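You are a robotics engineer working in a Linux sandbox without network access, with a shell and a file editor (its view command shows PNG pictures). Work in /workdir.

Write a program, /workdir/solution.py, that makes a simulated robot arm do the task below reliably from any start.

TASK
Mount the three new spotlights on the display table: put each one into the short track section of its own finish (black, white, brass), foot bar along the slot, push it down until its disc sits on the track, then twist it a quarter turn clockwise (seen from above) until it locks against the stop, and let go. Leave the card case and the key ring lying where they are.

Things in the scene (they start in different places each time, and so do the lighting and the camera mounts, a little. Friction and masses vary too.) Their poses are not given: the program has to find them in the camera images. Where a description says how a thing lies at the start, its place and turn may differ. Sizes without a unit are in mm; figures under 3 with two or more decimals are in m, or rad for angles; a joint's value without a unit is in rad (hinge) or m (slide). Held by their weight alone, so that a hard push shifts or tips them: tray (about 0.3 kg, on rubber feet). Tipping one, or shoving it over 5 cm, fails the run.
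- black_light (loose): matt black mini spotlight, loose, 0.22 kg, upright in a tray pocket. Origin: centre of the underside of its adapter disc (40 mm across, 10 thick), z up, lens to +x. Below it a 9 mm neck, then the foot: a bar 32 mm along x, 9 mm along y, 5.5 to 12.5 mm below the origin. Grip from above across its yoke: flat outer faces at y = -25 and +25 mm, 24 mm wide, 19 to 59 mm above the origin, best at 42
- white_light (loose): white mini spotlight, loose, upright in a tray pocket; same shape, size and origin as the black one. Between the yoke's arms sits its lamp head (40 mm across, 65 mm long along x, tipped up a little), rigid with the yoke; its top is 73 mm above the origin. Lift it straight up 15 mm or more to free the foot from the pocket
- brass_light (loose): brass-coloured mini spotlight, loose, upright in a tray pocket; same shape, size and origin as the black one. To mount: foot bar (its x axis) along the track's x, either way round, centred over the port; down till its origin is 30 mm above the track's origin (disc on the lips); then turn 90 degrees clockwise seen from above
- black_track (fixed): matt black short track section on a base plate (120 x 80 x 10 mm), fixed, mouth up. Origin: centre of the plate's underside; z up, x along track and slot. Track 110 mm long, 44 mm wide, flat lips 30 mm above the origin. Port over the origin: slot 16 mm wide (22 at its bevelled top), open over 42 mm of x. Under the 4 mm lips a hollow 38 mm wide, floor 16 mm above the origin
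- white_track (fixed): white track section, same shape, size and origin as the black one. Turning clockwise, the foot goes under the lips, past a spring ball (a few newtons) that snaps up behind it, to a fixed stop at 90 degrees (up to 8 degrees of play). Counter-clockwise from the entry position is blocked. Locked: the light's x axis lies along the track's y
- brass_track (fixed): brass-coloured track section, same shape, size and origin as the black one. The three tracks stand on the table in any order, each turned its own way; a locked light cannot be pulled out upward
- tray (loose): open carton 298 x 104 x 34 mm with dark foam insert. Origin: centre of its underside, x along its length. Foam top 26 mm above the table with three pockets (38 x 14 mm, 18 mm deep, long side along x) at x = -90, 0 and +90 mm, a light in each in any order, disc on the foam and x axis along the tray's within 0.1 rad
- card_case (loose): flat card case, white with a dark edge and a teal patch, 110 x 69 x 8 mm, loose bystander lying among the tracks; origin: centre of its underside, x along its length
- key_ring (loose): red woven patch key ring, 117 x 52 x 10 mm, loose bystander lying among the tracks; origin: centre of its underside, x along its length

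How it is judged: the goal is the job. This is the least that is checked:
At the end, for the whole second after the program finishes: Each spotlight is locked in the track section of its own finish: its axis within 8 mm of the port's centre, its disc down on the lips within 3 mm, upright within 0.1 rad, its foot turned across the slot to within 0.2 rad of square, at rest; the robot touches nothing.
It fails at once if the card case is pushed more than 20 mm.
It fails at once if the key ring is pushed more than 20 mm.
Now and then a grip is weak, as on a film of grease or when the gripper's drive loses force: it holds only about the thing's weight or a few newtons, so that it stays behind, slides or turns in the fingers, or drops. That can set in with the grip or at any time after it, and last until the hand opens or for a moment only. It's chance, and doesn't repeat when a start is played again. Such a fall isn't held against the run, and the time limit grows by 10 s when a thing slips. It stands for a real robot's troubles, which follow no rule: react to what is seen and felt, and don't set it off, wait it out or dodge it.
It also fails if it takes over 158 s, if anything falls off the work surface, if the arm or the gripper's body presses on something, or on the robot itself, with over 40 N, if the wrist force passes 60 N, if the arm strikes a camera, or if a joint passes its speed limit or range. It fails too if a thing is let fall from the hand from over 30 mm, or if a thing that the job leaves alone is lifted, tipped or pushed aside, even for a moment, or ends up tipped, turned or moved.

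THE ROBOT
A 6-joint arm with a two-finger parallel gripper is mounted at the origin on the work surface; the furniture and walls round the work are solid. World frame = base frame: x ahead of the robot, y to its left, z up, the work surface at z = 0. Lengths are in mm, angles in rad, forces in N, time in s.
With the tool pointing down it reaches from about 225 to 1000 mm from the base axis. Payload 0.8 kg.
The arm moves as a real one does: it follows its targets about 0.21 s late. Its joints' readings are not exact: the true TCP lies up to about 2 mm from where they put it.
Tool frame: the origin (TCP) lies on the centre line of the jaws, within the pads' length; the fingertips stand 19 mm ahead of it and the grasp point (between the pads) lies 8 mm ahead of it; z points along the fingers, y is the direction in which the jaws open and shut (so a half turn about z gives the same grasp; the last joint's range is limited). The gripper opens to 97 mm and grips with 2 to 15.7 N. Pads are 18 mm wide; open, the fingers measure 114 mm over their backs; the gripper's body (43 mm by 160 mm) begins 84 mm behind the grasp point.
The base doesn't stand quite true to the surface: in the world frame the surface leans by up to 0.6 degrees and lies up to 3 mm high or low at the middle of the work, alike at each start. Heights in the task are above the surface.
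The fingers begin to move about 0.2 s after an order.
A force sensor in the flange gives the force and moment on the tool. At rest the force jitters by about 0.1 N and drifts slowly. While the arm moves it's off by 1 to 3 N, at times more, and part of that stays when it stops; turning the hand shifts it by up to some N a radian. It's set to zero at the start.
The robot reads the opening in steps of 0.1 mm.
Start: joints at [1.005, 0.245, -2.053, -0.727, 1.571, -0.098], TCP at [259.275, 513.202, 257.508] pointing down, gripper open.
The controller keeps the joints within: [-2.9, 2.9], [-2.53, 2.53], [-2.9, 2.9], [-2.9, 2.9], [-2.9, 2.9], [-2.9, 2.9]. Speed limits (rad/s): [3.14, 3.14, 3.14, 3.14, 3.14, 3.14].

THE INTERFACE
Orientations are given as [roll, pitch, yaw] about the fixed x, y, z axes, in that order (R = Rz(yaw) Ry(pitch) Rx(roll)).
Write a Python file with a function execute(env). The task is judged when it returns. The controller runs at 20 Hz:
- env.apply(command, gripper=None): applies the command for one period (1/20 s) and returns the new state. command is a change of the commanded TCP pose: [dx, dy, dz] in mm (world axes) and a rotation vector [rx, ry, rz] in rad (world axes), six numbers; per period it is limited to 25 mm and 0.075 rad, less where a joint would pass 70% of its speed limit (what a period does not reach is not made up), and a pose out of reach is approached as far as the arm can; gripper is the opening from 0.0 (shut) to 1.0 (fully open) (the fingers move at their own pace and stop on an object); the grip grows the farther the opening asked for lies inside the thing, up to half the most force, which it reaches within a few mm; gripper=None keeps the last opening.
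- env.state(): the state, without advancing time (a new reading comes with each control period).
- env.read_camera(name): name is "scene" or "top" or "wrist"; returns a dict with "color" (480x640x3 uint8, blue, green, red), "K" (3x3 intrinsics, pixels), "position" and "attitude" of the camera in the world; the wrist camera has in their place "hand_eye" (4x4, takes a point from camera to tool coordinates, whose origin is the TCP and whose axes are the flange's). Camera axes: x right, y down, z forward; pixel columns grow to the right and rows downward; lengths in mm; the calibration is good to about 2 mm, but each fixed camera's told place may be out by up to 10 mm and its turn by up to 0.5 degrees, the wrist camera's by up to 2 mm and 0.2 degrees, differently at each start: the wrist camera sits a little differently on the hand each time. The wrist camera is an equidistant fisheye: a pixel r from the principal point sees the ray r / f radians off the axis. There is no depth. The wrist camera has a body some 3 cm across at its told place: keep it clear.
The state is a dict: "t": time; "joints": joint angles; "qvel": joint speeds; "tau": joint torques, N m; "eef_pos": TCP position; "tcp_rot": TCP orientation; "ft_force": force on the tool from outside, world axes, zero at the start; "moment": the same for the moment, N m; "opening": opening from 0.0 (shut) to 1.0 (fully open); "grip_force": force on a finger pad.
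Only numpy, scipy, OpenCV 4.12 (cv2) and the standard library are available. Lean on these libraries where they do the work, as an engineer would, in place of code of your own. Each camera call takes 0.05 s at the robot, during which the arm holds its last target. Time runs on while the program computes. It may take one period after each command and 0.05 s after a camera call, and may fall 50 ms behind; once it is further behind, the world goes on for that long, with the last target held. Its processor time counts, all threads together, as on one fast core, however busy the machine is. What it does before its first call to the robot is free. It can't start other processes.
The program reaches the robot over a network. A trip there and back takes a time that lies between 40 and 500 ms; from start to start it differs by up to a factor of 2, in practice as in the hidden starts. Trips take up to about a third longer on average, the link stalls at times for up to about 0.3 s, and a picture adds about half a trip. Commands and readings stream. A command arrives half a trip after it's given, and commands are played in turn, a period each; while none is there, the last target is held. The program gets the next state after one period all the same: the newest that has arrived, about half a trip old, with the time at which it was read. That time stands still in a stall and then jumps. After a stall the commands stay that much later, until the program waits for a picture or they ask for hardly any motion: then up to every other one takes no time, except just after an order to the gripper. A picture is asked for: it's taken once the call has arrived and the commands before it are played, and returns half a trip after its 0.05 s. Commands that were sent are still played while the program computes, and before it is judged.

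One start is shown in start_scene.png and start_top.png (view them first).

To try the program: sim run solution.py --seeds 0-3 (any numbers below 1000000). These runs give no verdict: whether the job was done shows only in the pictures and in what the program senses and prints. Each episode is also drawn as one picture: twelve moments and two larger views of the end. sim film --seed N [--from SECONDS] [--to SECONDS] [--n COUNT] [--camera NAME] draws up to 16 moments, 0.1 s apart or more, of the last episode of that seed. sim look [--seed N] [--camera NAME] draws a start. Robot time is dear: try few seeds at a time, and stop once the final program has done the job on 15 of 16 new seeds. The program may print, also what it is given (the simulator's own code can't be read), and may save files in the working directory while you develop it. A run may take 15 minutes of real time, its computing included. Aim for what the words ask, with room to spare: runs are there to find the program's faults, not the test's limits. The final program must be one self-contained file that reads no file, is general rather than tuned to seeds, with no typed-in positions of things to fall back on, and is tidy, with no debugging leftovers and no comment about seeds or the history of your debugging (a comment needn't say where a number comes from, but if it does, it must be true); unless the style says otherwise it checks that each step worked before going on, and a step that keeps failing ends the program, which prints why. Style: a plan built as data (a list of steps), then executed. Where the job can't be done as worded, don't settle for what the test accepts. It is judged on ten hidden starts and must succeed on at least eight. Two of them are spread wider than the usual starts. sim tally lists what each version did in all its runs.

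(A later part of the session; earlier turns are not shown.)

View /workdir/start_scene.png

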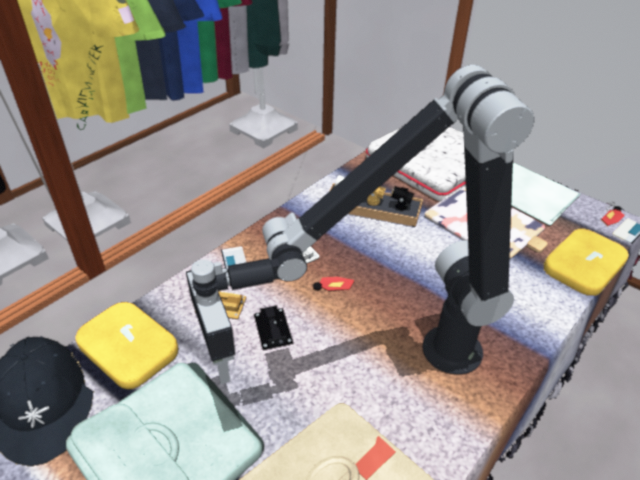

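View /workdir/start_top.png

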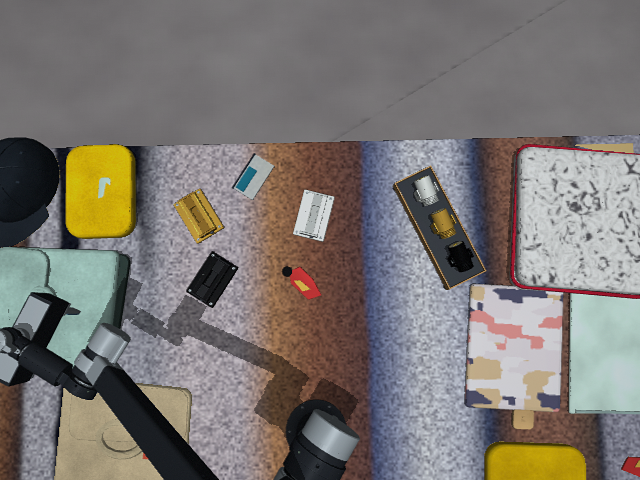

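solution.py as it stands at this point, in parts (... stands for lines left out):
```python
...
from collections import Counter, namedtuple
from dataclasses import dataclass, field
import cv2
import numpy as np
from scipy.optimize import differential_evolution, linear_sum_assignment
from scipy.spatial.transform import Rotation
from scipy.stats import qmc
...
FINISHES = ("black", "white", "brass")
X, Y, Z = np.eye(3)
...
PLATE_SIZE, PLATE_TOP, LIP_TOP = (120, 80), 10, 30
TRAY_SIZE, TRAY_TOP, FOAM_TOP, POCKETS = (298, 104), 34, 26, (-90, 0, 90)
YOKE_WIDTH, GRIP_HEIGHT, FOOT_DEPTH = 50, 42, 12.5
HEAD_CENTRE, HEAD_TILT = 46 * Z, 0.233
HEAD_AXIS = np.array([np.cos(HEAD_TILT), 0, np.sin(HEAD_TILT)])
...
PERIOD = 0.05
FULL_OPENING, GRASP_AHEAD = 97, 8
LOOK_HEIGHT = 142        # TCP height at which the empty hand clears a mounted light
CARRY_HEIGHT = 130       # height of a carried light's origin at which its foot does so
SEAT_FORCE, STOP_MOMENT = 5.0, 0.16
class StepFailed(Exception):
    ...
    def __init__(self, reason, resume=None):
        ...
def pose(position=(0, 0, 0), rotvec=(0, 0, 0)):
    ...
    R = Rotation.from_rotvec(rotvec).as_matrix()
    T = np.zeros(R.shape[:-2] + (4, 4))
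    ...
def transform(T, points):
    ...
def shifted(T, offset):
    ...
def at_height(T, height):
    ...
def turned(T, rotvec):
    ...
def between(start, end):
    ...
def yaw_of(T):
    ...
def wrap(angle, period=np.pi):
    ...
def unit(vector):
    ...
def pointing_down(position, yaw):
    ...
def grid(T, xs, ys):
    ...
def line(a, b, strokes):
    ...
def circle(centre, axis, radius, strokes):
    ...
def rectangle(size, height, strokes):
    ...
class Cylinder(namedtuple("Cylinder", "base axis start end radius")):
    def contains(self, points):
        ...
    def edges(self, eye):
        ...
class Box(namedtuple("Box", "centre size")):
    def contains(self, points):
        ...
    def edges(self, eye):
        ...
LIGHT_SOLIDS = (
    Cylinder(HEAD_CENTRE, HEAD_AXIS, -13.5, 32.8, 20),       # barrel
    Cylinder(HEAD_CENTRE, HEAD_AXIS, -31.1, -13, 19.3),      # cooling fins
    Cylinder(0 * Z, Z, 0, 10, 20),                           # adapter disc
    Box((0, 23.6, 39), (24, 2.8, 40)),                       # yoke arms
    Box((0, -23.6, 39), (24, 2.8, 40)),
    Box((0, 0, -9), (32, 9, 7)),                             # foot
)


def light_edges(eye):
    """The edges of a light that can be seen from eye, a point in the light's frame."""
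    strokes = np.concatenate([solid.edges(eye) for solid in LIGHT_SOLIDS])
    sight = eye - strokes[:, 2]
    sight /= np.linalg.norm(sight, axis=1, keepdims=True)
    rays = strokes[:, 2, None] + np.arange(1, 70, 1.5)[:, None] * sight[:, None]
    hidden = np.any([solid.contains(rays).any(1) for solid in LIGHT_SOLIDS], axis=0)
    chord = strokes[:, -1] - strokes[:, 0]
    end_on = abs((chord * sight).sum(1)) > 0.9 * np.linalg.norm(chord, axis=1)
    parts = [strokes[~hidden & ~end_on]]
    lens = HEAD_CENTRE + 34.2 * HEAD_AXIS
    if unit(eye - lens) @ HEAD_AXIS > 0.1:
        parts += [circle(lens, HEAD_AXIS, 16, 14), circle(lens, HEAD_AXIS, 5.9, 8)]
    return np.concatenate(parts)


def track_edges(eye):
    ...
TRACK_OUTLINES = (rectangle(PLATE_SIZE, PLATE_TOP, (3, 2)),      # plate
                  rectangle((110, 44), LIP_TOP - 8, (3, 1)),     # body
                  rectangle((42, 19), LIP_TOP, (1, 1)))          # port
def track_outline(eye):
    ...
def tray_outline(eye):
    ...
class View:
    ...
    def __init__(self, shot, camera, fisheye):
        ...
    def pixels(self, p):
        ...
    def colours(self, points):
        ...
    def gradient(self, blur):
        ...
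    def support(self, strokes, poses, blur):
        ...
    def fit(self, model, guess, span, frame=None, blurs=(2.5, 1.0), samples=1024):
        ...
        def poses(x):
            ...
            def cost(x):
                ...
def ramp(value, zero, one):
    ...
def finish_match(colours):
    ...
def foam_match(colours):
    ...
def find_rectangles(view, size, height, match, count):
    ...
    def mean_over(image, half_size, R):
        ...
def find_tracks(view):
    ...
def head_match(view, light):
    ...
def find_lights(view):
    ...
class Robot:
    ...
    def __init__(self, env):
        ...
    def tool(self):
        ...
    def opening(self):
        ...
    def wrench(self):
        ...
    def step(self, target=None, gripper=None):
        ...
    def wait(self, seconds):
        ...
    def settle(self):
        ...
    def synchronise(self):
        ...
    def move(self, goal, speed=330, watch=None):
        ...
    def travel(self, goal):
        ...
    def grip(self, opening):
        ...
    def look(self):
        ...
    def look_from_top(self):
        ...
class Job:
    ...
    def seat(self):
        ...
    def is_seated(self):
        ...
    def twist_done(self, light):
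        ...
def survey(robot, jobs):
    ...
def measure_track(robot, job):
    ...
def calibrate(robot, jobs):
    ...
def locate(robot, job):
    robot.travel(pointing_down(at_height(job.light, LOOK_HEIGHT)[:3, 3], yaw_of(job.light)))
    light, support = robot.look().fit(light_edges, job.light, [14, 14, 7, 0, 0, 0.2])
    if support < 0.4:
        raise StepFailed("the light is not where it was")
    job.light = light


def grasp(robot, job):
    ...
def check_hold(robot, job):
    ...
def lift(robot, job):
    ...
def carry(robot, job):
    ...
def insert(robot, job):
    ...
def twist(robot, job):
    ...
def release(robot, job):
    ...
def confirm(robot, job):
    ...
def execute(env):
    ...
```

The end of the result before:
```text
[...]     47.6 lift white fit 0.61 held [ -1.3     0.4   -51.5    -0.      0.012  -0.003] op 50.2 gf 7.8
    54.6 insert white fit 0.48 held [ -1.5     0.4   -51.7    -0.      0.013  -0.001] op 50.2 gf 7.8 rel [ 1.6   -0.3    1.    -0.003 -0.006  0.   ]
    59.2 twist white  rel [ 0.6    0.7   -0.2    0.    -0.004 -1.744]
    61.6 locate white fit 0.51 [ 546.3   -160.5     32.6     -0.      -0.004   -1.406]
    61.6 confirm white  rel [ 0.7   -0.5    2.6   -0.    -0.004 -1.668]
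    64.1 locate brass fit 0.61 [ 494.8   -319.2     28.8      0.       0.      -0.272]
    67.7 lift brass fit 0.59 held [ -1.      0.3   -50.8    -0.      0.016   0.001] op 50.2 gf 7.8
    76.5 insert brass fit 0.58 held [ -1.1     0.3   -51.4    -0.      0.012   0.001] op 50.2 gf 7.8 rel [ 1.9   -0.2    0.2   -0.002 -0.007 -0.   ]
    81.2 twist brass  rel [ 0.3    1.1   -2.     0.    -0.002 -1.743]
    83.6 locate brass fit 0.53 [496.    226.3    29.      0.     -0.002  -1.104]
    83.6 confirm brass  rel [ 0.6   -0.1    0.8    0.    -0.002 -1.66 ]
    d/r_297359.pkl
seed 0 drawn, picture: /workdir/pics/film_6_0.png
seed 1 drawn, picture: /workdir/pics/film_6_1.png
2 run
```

```bash
cd /workdir; cat > an.py <<'E'
from solution import *
import pickle,sys
np.set_printoptions(suppress=True,linewidth=170,precision=2)
def load(n): return pickle.load(open(f'd/r_{n}.pkl','rb'))
def trace(L,t0,t1,k=2):
    for s,T in [x for x in L['trace'] if t0<=x[0]['t']<=t1][::k]:
        M=pose(s['eef_pos'],Rotation.from_euler('xyz',s['tcp_rot']).as_rotvec()); d,r=between(T,M)
        print('%.2f z%.1f yaw%.3f'%(s['t'],M[2,3],yaw_of(M)),d.round(1),(r*1000).round(),s['ft_force'].round(1),s['moment'].round(2),'%.1f %.1f'%(s['opening']*97,s['grip_force']))
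def draw(v,model,T,h=100,z=2):
    uv=v.pixels(transform(np.linalg.inv(v.camera)@T,model(transform(np.linalg.inv(T),v.camera[:3,3])))); c=uv.mean((0,1)).round().astype(int)
    M=np.float32([[z,0,-(c[0]-h)*z],[0,z,-(c[1]-h)*z]])
    im=cv2.warpAffine(v.image.astype(np.uint8),M,(2*h*z,2*h*z),flags=cv2.INTER_CUBIC)
    for p in ((uv-c+h)*z).reshape(-1,2): cv2.circle(im,tuple(np.round(p).astype(int).tolist()),1,(0,0,255),-1)
    return im
def sheet(ims,n,name='m.png'):
    ims=ims+[0*ims[0]]*(-len(ims)%n)
    cv2.imwrite(name,np.vstack([np.hstack(ims[i:i+n]) for i in range(0,len(ims),n)]))
E
python3 -c "
from an import *
L=load(302587); trace(L,52,61.5,3); print(); trace(L,27,37.5,3)
sheet([draw(View(*f[:3]),light_edges,f[5]) for f in L['fits'] if f[3]=='light_edges'],4)"
```

View /workdir/pics/film_6_0.png

View /workdir/m.png

```text
52.01 z112.1 yaw0.140 [ 0.5  0.4 13.7] [-2.  5.  2.] [ 6.  -4.9 -1.2] [-0.15 -0.16 -0.06] 50.2 7.8
52.16 z103.7 yaw0.139 [-0.1  0.4  5.2] [-2.  3.  1.] [ 5.4 -4.3 -2.2] [-0.14 -0.13 -0.06] 50.2 7.8
52.30 z99.8 yaw0.139 [-0.2  0.4  1.3] [-2.  1.  1.] [ 5.7 -4.8 -2.1] [-0.17 -0.13 -0.08] 50.2 7.8
52.46 z99.5 yaw0.139 [0.2 0.6 1. ] [-1. -2.  1.] [ 5.3 -4.7 -1.7] [-0.16 -0.14 -0.06] 50.2 7.8
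52.60 z99.5 yaw0.139 [0.3 0.7 1. ] [-0. -2.  1.] [ 5.4 -4.6 -2.1] [-0.16 -0.13 -0.06] 50.2 7.8
52.75 z99.4 yaw0.139 [0.3 0.7 1.5] [-0. -2.  1.] [ 5.6 -4.7 -2.3] [-0.16 -0.14 -0.07] 50.2 7.8
52.91 z99.3 yaw0.139 [0.3 0.7 3.2] [-0. -2.  1.] [ 5.7 -4.8 -2.1] [-0.16 -0.13 -0.07] 50.2 7.8
53.06 z98.4 yaw0.139 [0.3 0.7 4.2] [ 0. -2.  1.] [ 5.7 -4.4 -1.6] [-0.16 -0.13 -0.07] 50.2 7.8
53.21 z96.8 yaw0.139 [0.2 0.7 4.3] [ 0. -2.  1.] [ 6.1 -4.6 -1. ] [-0.15 -0.14 -0.07] 50.2 7.8
53.36 z95.0 yaw0.139 [0.2 0.7 4.4] [ 0. -2.  1.] [ 5.5 -4.  -1.7] [-0.14 -0.14 -0.07] 50.2 7.8
53.51 z93.2 yaw0.139 [0.2 0.7 4.4] [ 0. -2.  1.] [ 5.6 -4.3 -1.4] [-0.14 -0.15 -0.06] 50.2 7.8
53.66 z91.4 yaw0.139 [0.2 0.7 4.4] [ 0. -2.  1.] [ 5.7 -4.1 -2.1] [-0.15 -0.13 -0.07] 50.2 7.8
53.81 z89.7 yaw0.139 [0.2 0.7 4.4] [ 0. -2.  1.] [ 5.  -4.5 -1.9] [-0.14 -0.13 -0.06] 50.2 7.8
53.96 z87.9 yaw0.139 [0.2 0.7 3.7] [ 0. -2.  1.] [ 5.5 -4.7 -1.6] [-0.17 -0.15 -0.08] 50.2 7.8
54.10 z86.2 yaw0.139 [0.2 0.7 2.8] [ 0. -2.  1.] [ 5.9 -4.4 -1.4] [-0.15 -0.15 -0.06] 50.2 7.8
54.25 z85.1 yaw0.139 [0.2 0.7 2.4] [ 0. -2.  1.] [ 5.4 -4.2 -0.7] [-0.13 -0.12 -0.07] 50.2 7.8
54.39 z84.3 yaw0.139 [0.2 0.7 2.4] [ 0. -2.  1.] [ 5.4 -3.8 -0.9] [-0.12 -0.14 -0.06] 50.2 7.8
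54.56 z83.5 yaw0.139 [0.2 0.7 2.3] [ 0. -2.  1.] [ 5.6 -3.8 -1.4] [-0.13 -0.15 -0.06] 50.2 7.8
54.70 z82.7 yaw0.139 [0.2 0.7 2.4] [ 0. -2.  1.] [ 5.5 -4.1 -1.3] [-0.15 -0.14 -0.06] 50.2 7.8
54.85 z82.1 yaw0.139 [0.4 0.8 2.5] [ 0. -3.  1.] [ 5.1 -4.3  0.5] [-0.1  -0.07 -0.06] 50.2 7.8
55.01 z81.9 yaw0.138 [0.8 0.8 0.2] [ 1. -5.  0.] [ 4.9 -3.2  3.5] [ 0.08 -0.12 -0.07] 50.2 7.8
55.15 z81.7 yaw0.138 [1.2 0.7 0. ] [ 1. -6.  0.] [ 6.1 -2.7  6.5] [ 0.17 -0.31 -0.08] 50.2 7.8
55.29 z81.7 yaw0.138 [1.2 0.7 0. ] [ 1. -6.  0.] [ 5.9 -2.6  6.4] [ 0.17 -0.31 -0.08] 50.2 7.8
55.45 z81.7 yaw0.138 [1.2 0.7 0. ] [ 1. -6.  0.] [ 6.6 -2.5  7.4] [ 0.18 -0.39 -0.08] 50.2 7.8
55.60 z81.7 yaw0.138 [1.2 0.7 0. ] [ 1. -6. 35.] [ 6.8 -2.5  7.7] [ 0.18 -0.43 -0.07] 50.2 7.8
55.74 z81.7 yaw0.136 [ 1.2  0.7 -0. ] [  1.  -6. 138.] [ 7.1 -2.8  8. ] [ 0.06 -0.44 -0.06] 50.2 7.8
55.91 z81.5 yaw0.083 [ 1.   0.2 -0.2] [  1.  -5. 190.] [ 6.8 -4.4  6.2] [-0.23 -0.33 -0.05] 50.2 7.8
56.05 z81.5 yaw-0.001 [ 1.  -0.6 -0.2] [  1.  -5. 211.] [ 6.4 -5.3  7. ] [-0.26 -0.26 -0.06] 50.2 7.8
56.20 z81.6 yaw-0.103 [ 1.  -1.1 -0.1] [  3.  -5. 215.] [ 6.7 -4.7  7.1] [ 0.05 -0.4  -0.04] 50.2 7.8
56.35 z81.6 yaw-0.208 [ 1.  -2.  -0.1] [  3.  -6. 214.] [ 8.7 -4.4  9.3] [ 0.09 -0.56 -0.04] 50.2 7.8
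56.50 z81.5 yaw-0.315 [ 0.9 -3.3 -0.2] [  0.  -6. 213.] [ 8.1 -7.7 14.6] [-0.35 -0.49 -0.07] 50.2 7.9
56.65 z81.1 yaw-0.420 [ 0.3 -3.6 -0.6] [ -0.  -5. 212.] [ 7.4 -7.2 14.9] [-0.41 -0.46 -0.07] 50.2 7.9
56.81 z80.7 yaw-0.531 [ 0.1 -3.6 -1. ] [ -0.  -4. 206.] [ 6.4 -9.8 15.5] [-0.44 -0.37 -0.06] 50.2 7.8
56.96 z80.2 yaw-0.636 [-0.1 -3.6 -1.5] [ -0.  -3. 206.] [ 5.6 -9.4 15.3] [-0.48 -0.33 -0.06] 50.2 7.8
57.11 z79.9 yaw-0.741 [-0.3 -3.6 -1.8] [ -0.  -2. 206.] [  5.9 -10.8  13.9] [-0.49 -0.35 -0.1 ] 50.2 7.8
57.26 z79.9 yaw-0.846 [-0.5 -3.6 -1.8] [ -0.  -1. 206.] [  4.9 -11.6  14.2] [-0.51 -0.26 -0.08] 50.2 7.8
57.41 z79.9 yaw-0.951 [-0.6 -3.4 -1.8] [  0.  -1. 206.] [  4.6 -11.3  14.7] [-0.43 -0.22 -0.07] 50.2 7.8
57.56 z79.9 yaw-1.055 [-0.6 -3.2 -1.8] [  1.  -1. 207.] [  3.8 -12.   15.2] [-0.4  -0.12 -0.08] 50.2 7.8
57.71 z79.8 yaw-1.160 [-0.8 -3.2 -1.9] [  1.  -0. 124.] [  2.2 -12.7  14.8] [-0.4   0.01 -0.09] 50.2 7.8
57.86 z79.7 yaw-1.241 [-1.  -3.2 -2. ] [ 0.  0. 66.] [  2.3 -13.3  15.2] [-0.45  0.08 -0.09] 50.2 7.8
58.00 z79.7 yaw-1.282 [-0.9 -3.2 -2. ] [ 0.  0. 48.] [  2.8 -12.4  14.7] [-0.45  0.02 -0.09] 50.2 7.8
58.16 z79.7 yaw-1.312 [-0.8 -3.3 -2. ] [ 0.  0. 40.] [  1.8 -13.4  14.8] [-0.47 -0.02 -0.09] 50.2 7.8
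58.31 z79.7 yaw-1.336 [-0.7 -3.3 -2. ] [ 0.  0. 39.] [  1.9 -13.5  14.5] [-0.49 -0.07 -0.09] 50.2 7.8
58.46 z79.7 yaw-1.359 [-0.7 -3.3 -2. ] [ 0.  0. 38.] [  2.7 -13.6  14.3] [-0.52 -0.13 -0.09] 50.2 7.8
58.61 z79.7 yaw-1.381 [-0.7 -3.4 -2. ] [-0.  0. 38.] [  2.2 -13.5  14.2] [-0.53 -0.08 -0.07] 50.2 7.8
58.74 z79.7 yaw-1.401 [-0.7 -3.4 -2. ] [-0.  0. 41.] [  1.9 -13.8  13.8] [-0.53 -0.07 -0.11] 50.2 7.8
58.91 z79.7 yaw-1.426 [-0.7 -3.5 -2. ] [-0.  0. 38.] [  2.1 -13.5  13.7] [-0.53 -0.08 -0.08] 50.2 7.8
59.06 z79.7 yaw-1.449 [-0.7 -3.5 -2. ] [-0.  0. 38.] [  2.1 -14.3  14.1] [-0.56 -0.09 -0.09] 50.2 7.8
59.21 z79.7 yaw-1.471 [-0.6 -3.5 -2. ] [-0.  0. 38.] [  1.8 -14.3  13.8] [-0.57 -0.08 -0.09] 50.2 7.8
59.36 z79.7 yaw-1.494 [-0.7 -3.5 -2. ] [-0.  1. 38.] [  1.5 -13.9  13.7] [-0.53 -0.06 -0.09] 50.2 7.8
59.49 z79.7 yaw-1.514 [-0.7 -3.4 -2. ] [-0.  1. 41.] [  1.4 -14.4  13.8] [-0.51 -0.07 -0.06] 50.2 7.8
59.66 z79.7 yaw-1.539 [-0.7 -3.3 -2. ] [-0.  1. 38.] [  1.2 -13.4  13.7] [-0.49 -0.05 -0.09] 50.2 7.8
59.81 z79.6 yaw-1.559 [-0.7 -3.3 -2.1] [-0.  1. 40.] [  0.8 -14.7  12.7] [-0.55 -0.08  0.17] 50.2 7.9
59.96 z79.4 yaw-1.580 [-0.7 -3.3 -2.3] [-0.  2. 19.] [  3.  -15.1   9.7] [-0.51 -0.38  0.3 ] 50.4 8.0
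60.11 z79.3 yaw-1.595 [-0.7 -3.3 -2.4] [0. 2. 4.] [  3.5 -14.2   8.7] [-0.38 -0.53  0.38] 50.5 8.1
60.26 z79.3 yaw-1.601 [-0.7 -3.3 -2.4] [ 0.  2. -1.] [  3.  -13.9   9.4] [-0.38 -0.5   0.4 ] 50.6 8.1
60.41 z79.3 yaw-1.602 [-0.7 -3.3 -2.4] [ 0.  2. -3.] [  2.7 -13.6   9. ] [-0.37 -0.52  0.4 ] 50.6 8.1
60.55 z79.3 yaw-1.603 [-0.7 -3.3 -2.4] [ 0.  2. -3.] [  2.8 -13.9   9. ] [-0.37 -0.51  0.41] 50.6 8.2
60.71 z78.4 yaw-1.607 [-1.9 -3.3 -3.3] [-0.  7. -8.] [  0.3 -14.9  -0. ] [-0.47 -0.02 -0.12] 53.9 0.0
60.86 z78.2 yaw-1.605 [-2.5 -2.4 -3.5] [-1.  9. -6.] [  0.9 -15.5  -0.1] [-0.51 -0.02 -0.14] 73.9 0.0
61.00 z79.7 yaw-1.602 [-2.2 -0.9 -2. ] [-1.  7. -3.] [  1.2 -15.8   0.6] [-0.51 -0.04 -0.13] 79.7 0.0
61.16 z81.1 yaw-1.600 [-1.7  0.1 -0.6] [-2.  4. -1.] [  0.3 -15.4   0.3] [-0.5  -0.01 -0.14] 80.0 0.0
61.30 z82.0 yaw-1.600 [-0.4  0.4  0.3] [-2.  2. -0.] [  0.6 -15.2   0.2] [-0.48 -0.03 -0.14] 80.0 0.0
61.45 z82.3 yaw-1.599 [-0.   0.5 -9.8] [-2.  1.  0.] [  0.2 -14.9   0.7] [-0.47 -0.01 -0.15] 80.0 0.0

27.13 z183.5 yaw-0.546 [ -1.9 -18.8  29.6] [ 2. -5. 27.] [ 6.1 -9.5 -2.4] [-0.29 -0.18 -0.11] 50.2 7.8
27.28 z183.3 yaw-0.562 [-1.7 -6.1 56.2] [ 1. -5. 11.] [ 6.7 -9.5 -3.4] [-0.3  -0.19 -0.12] 50.2 7.8
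27.44 z178.7 yaw-0.569 [-0.5 -1.2 68. ] [-0. -3.  3.] [ 5.5 -9.9 -1.8] [-0.31 -0.16 -0.1 ] 50.2 7.8
27.59 z165.7 yaw-0.572 [ 4.8  1.7 56.3] [  3. -12.   1.] [ 5.9 -8.4 -1.3] [-0.29 -0.2  -0.11] 50.2 7.8
27.73 z143.3 yaw-0.572 [ 5.1  2.  33.8] [  2. -10.  -0.] [  5.7 -10.   -3. ] [-0.33 -0.18 -0.15] 50.2 7.8
27.89 z121.8 yaw-0.573 [ 4.2  1.7 12.4] [ 0. -5. -0.] [ 6.1 -9.9 -3.2] [-0.31 -0.16 -0.11] 50.2 7.8
28.04 z113.8 yaw-0.573 [2.8 1.2 4.4] [-0. -4. -0.] [ 6.2 -9.8 -2. ] [-0.32 -0.19 -0.12] 50.2 7.8
28.19 z111.9 yaw-0.573 [1.7 0.7 2.4] [-0. -4. -0.] [ 5.7 -9.7 -2.6] [-0.31 -0.19 -0.12] 50.2 7.8
28.34 z111.1 yaw-0.573 [1.  0.5 1.7] [-1. -3. -0.] [ 6.  -9.3 -2.3] [-0.3  -0.19 -0.13] 50.2 7.8
29.00 z110.3 yaw-0.572 [0.2 0.6 1.8] [-2. -2.  0.] [ 6.7 -9.5 -2.5] [-0.3  -0.21 -0.12] 50.2 7.8
29.16 z110.2 yaw-0.572 [ 0.   0.6 12.1] [-3. -4. -1.] [ 6.8 -9.8 -2.3] [-0.32 -0.19 -0.11] 50.2 7.8
29.30 z107.7 yaw-0.572 [ 0.3  0.7 13.5] [-3. -6. -1.] [ 5.7 -9.9 -2. ] [-0.32 -0.19 -0.1 ] 50.2 7.8
29.46 z99.5 yaw-0.572 [-0.1  0.6  5.2] [-4. -2. -1.] [ 5.6 -9.4 -2.9] [-0.31 -0.16 -0.12] 50.2 7.8
29.61 z95.6 yaw-0.571 [-0.4  0.9  1.4] [-3. -1. -0.] [ 5.5 -9.1 -3.3] [-0.31 -0.16 -0.12] 50.2 7.8
29.76 z95.3 yaw-0.570 [-0.1  1.1  1. ] [-2. -2.  1.] [ 5.9 -9.2 -2.6] [-0.31 -0.19 -0.13] 50.2 7.8
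29.91 z95.3 yaw-0.570 [-0.   1.2  1. ] [-1. -2.  1.] [ 5.9 -9.2 -3. ] [-0.3 -0.2 -0.1] 50.2 7.8
30.05 z95.2 yaw-0.569 [-0.   1.2  2.1] [-1. -2.  2.] [ 6.  -9.1 -2.8] [-0.31 -0.19 -0.12] 50.2 7.8
30.15 z95.2 yaw-0.569 [-0.   1.2  3.9] [-1. -2.  2.] [ 5.7 -9.6 -2.5] [-0.33 -0.18 -0.1 ] 50.2 7.8
30.36 z93.9 yaw-0.570 [0.4 0.9 4.5] [-1. -2.  1.] [ 6.3 -9.8 -3.1] [-0.32 -0.19 -0.11] 50.2 7.8
30.50 z92.7 yaw-0.571 [-0.1  0.4  5. ] [-2. -1.  0.] [ 6.4 -9.6 -2.6] [-0.32 -0.2  -0.11] 50.2 7.8
30.64 z91.8 yaw-0.571 [0.2 0.4 5.9] [-1. -2. -0.] [ 5.9 -9.7 -2.5] [-0.31 -0.17 -0.1 ] 50.2 7.8
30.81 z90.0 yaw-0.571 [0.4 0.4 6. ] [-1. -2. -0.] [ 5.8 -9.5 -1.9] [-0.32 -0.21 -0.1 ] 50.2 7.8
30.95 z88.3 yaw-0.571 [0.4 0.4 6.1] [-1. -2. -0.] [ 5.5 -9.8 -1.6] [-0.33 -0.17 -0.12] 50.2 7.8
31.11 z86.3 yaw-0.571 [0.1 0.3 5.8] [-1. -1. -0.] [ 5.8 -9.9 -2.6] [-0.31 -0.18 -0.11] 50.2 7.8
31.25 z84.7 yaw-0.571 [0.2 0.4 4.9] [-1. -1. -0.] [ 6.6 -9.6 -3.2] [-0.31 -0.2  -0.11] 50.2 7.8
31.41 z82.8 yaw-0.571 [0.3 0.4 3.8] [-1. -2. -0.] [ 6.1 -9.6 -2.3] [-0.32 -0.2  -0.12] 50.2 7.8
31.56 z81.4 yaw-0.571 [0.2 0.4 3.1] [-1. -1. -0.] [ 5.7 -9.7 -2.3] [-0.32 -0.19 -0.11] 50.2 7.8
31.71 z80.5 yaw-0.571 [0.3 0.4 3. ] [-1. -2. -0.] [ 5.7 -9.6 -2.5] [-0.32 -0.16 -0.12] 50.2 7.8
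31.82 z79.9 yaw-0.571 [0.3 0.4 3.2] [-1. -2. -0.] [ 6.1 -9.7 -2. ] [-0.3  -0.19 -0.11] 50.2 7.8
32.01 z79.7 yaw-0.571 [0.9 0.6 3.7] [-0. -4. -0.] [  4.1 -10.3   6.7] [-0.61  0.26 -0.13] 50.2 7.9
32.14 z79.7 yaw-0.571 [1.3 0.7 0.2] [ 0. -6. -0.] [  3.6 -10.8  10.5] [-0.74  0.37 -0.14] 50.2 7.9
32.30 z79.6 yaw-0.571 [1.8 0.9 0.1] [ 1. -9. -0.] [  3.3 -10.7  13.9] [-0.74  0.47 -0.13] 50.2 7.9
32.45 z79.6 yaw-0.571 [1.8 0.9 0.1] [ 1. -9. -0.] [  2.8 -10.7  14.3] [-0.75  0.47 -0.11] 50.2 7.9
32.61 z79.5 yaw-0.571 [1.8 0.9 0.1] [ 1. -8. 35.] [ 4.7 -9.8 17. ] [-0.5   0.04 -0.1 ] 50.2 7.9
32.76 z79.5 yaw-0.572 [1.8 0.9 0.1] [  1.  -8. 139.] [ 5.8 -9.5 17.2] [-0.39 -0.22 -0.06] 50.2 7.8
32.91 z79.2 yaw-0.625 [ 1.5  0.8 -0.2] [  0.  -7. 191.] [  5.9 -10.1  15.7] [-0.42 -0.21 -0.05] 50.2 7.9
33.05 z78.9 yaw-0.709 [ 1.1  0.7 -0.6] [  0.  -5. 212.] [  6.2 -10.1  15.3] [-0.41 -0.25 -0.07] 50.2 7.8
33.21 z78.8 yaw-0.815 [ 0.7  0.5 -0.6] [  1.  -5. 211.] [  6.6 -10.6  15. ] [-0.43 -0.23 -0.06] 50.2 7.8
33.36 z78.8 yaw-0.919 [ 0.5  0.5 -0.6] [  1.  -4. 212.] [  8.3 -10.8  13.8] [-0.18 -0.7  -0.06] 50.2 7.8
33.51 z78.8 yaw-1.024 [ 0.5  0.5 -0.6] [  1.  -4. 212.] [  5.3 -11.1  14. ] [-0.33 -0.47 -0.06] 50.2 7.8
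33.65 z78.8 yaw-1.120 [ 0.3  0.4 -0.7] [  1.  -4. 221.] [  6.  -12.7  14.8] [-0.44 -0.37 -0.08] 50.2 7.8
33.81 z78.6 yaw-1.229 [ 0.   0.3 -0.8] [  1.  -3. 217.] [  4.8 -14.1  16.6] [-0.54 -0.15 -0.07] 50.2 7.8
33.96 z78.6 yaw-1.334 [-0.1  0.2 -0.8] [  1.  -3. 217.] [  2.8 -14.4  16.1] [-0.53 -0.1  -0.06] 50.2 7.8
34.10 z78.5 yaw-1.433 [-0.2  0.2 -0.9] [  0.  -2. 223.] [  2.2 -14.7  16. ] [-0.53 -0.06 -0.09] 50.2 7.8
34.26 z78.5 yaw-1.543 [-0.2  0.2 -0.9] [  0.  -2. 218.] [  1.2 -15.6  15.7] [-0.53 -0.07 -0.07] 50.2 7.8
34.41 z78.5 yaw-1.648 [-0.3  0.2 -1. ] [ -1.  -2. 218.] [  0.4 -15.4  15.5] [-0.55 -0.02 -0.1 ] 50.2 7.8
34.56 z78.4 yaw-1.753 [-0.4  0.2 -1. ] [ -1.  -1. 218.] [ -1.8 -14.5  16.1] [-0.51  0.11 -0.09] 50.2 7.8
34.70 z78.4 yaw-1.851 [-0.6  0.2 -1.1] [ -1.  -1. 170.] [ -2.2 -15.3  15.8] [-0.49  0.19 -0.09] 50.2 7.8
34.86 z78.2 yaw-1.951 [-1.   0.4 -1.3] [-1.  0. 93.] [ -3.1 -13.9  15.2] [-0.43  0.31 -0.1 ] 50.2 7.9
35.01 z78.1 yaw-2.003 [-1.1  0.4 -1.3] [-1.  0. 63.] [ -2.7 -14.5  14.1] [-0.41  0.18 -0.08] 50.2 7.9
35.16 z78.1 yaw-2.034 [-1.2  0.4 -1.3] [-1.  0. 54.] [ -2.4 -15.2  14.2] [-0.45  0.13 -0.07] 50.2 7.9
35.31 z78.1 yaw-2.059 [-1.2  0.4 -1.3] [-2.  0. 52.] [ -3.9 -14.7  15.5] [-0.45  0.11 -0.06] 50.2 7.9
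35.46 z78.1 yaw-2.082 [-1.2  0.4 -1.3] [-1.  1. 51.] [ -4.4 -15.3  15. ] [-0.48  0.29 -0.08] 50.2 7.9
35.60 z78.1 yaw-2.104 [-1.   0.3 -1.3] [-1.  1. 52.] [ -4.2 -15.   14.5] [-0.46  0.22 -0.06] 50.2 7.9
35.76 z78.1 yaw-2.128 [-1.   0.3 -1.3] [-1.  0. 51.] [ -3.7 -14.7  14.4] [-0.48  0.22 -0.07] 50.2 7.9
35.90 z78.1 yaw-2.149 [-0.9  0.2 -1.3] [-1.  0. 52.] [ -4.6 -15.   15.3] [-0.47  0.23 -0.08] 50.2 7.9
36.05 z78.1 yaw-2.172 [-0.9  0.2 -1.3] [-1.  0. 52.] [ -4.  -14.8  15.6] [-0.51  0.19 -0.06] 50.2 7.9
36.20 z78.1 yaw-2.194 [-0.8  0.2 -1.3] [-1.  0. 52.] [ -4.2 -14.8  15.2] [-0.49  0.17 -0.07] 50.2 7.9
36.35 z78.1 yaw-2.217 [-0.8  0.2 -1.3] [-1.  0. 52.] [ -5.2 -15.1  14.9] [-0.5   0.21 -0.06] 50.2 7.9
36.51 z78.1 yaw-2.240 [-0.7  0.2 -1.3] [-1.  0. 51.] [ -4.6 -14.5  14.9] [-0.5   0.19 -0.07] 50.2 7.9
36.65 z78.1 yaw-2.260 [-0.7  0.2 -1.4] [-1.  0. 54.] [ -4.9 -14.4  13.5] [-0.47  0.15  0.14] 50.2 7.9
36.81 z77.9 yaw-2.282 [-0.9  0.1 -1.5] [-2.  1. 32.] [ -2.3 -14.3  10. ] [-0.42 -0.33  0.34] 50.4 8.0
36.95 z77.8 yaw-2.296 [-0.9  0.1 -1.6] [-2.  1. 17.] [ -2.1 -13.9   9.1] [-0.49 -0.25  0.39] 50.5 8.1
37.10 z77.8 yaw-2.302 [-0.9  0.1 -1.6] [-2.  1. 11.] [ -1.5 -14.3   8. ] [-0.45 -0.39  0.41] 50.5 8.1
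37.24 z77.8 yaw-2.304 [-0.9  0.1 -1.6] [-2.  1. 10.] [ -2.  -14.4   7.7] [-0.46 -0.38  0.42] 50.6 8.1
37.41 z77.8 yaw-2.304 [-0.9  0.1 -1.6] [-2.  1.  9.] [ -2.  -14.5   8.1] [-0.49 -0.32  0.41] 50.6 8.1
```

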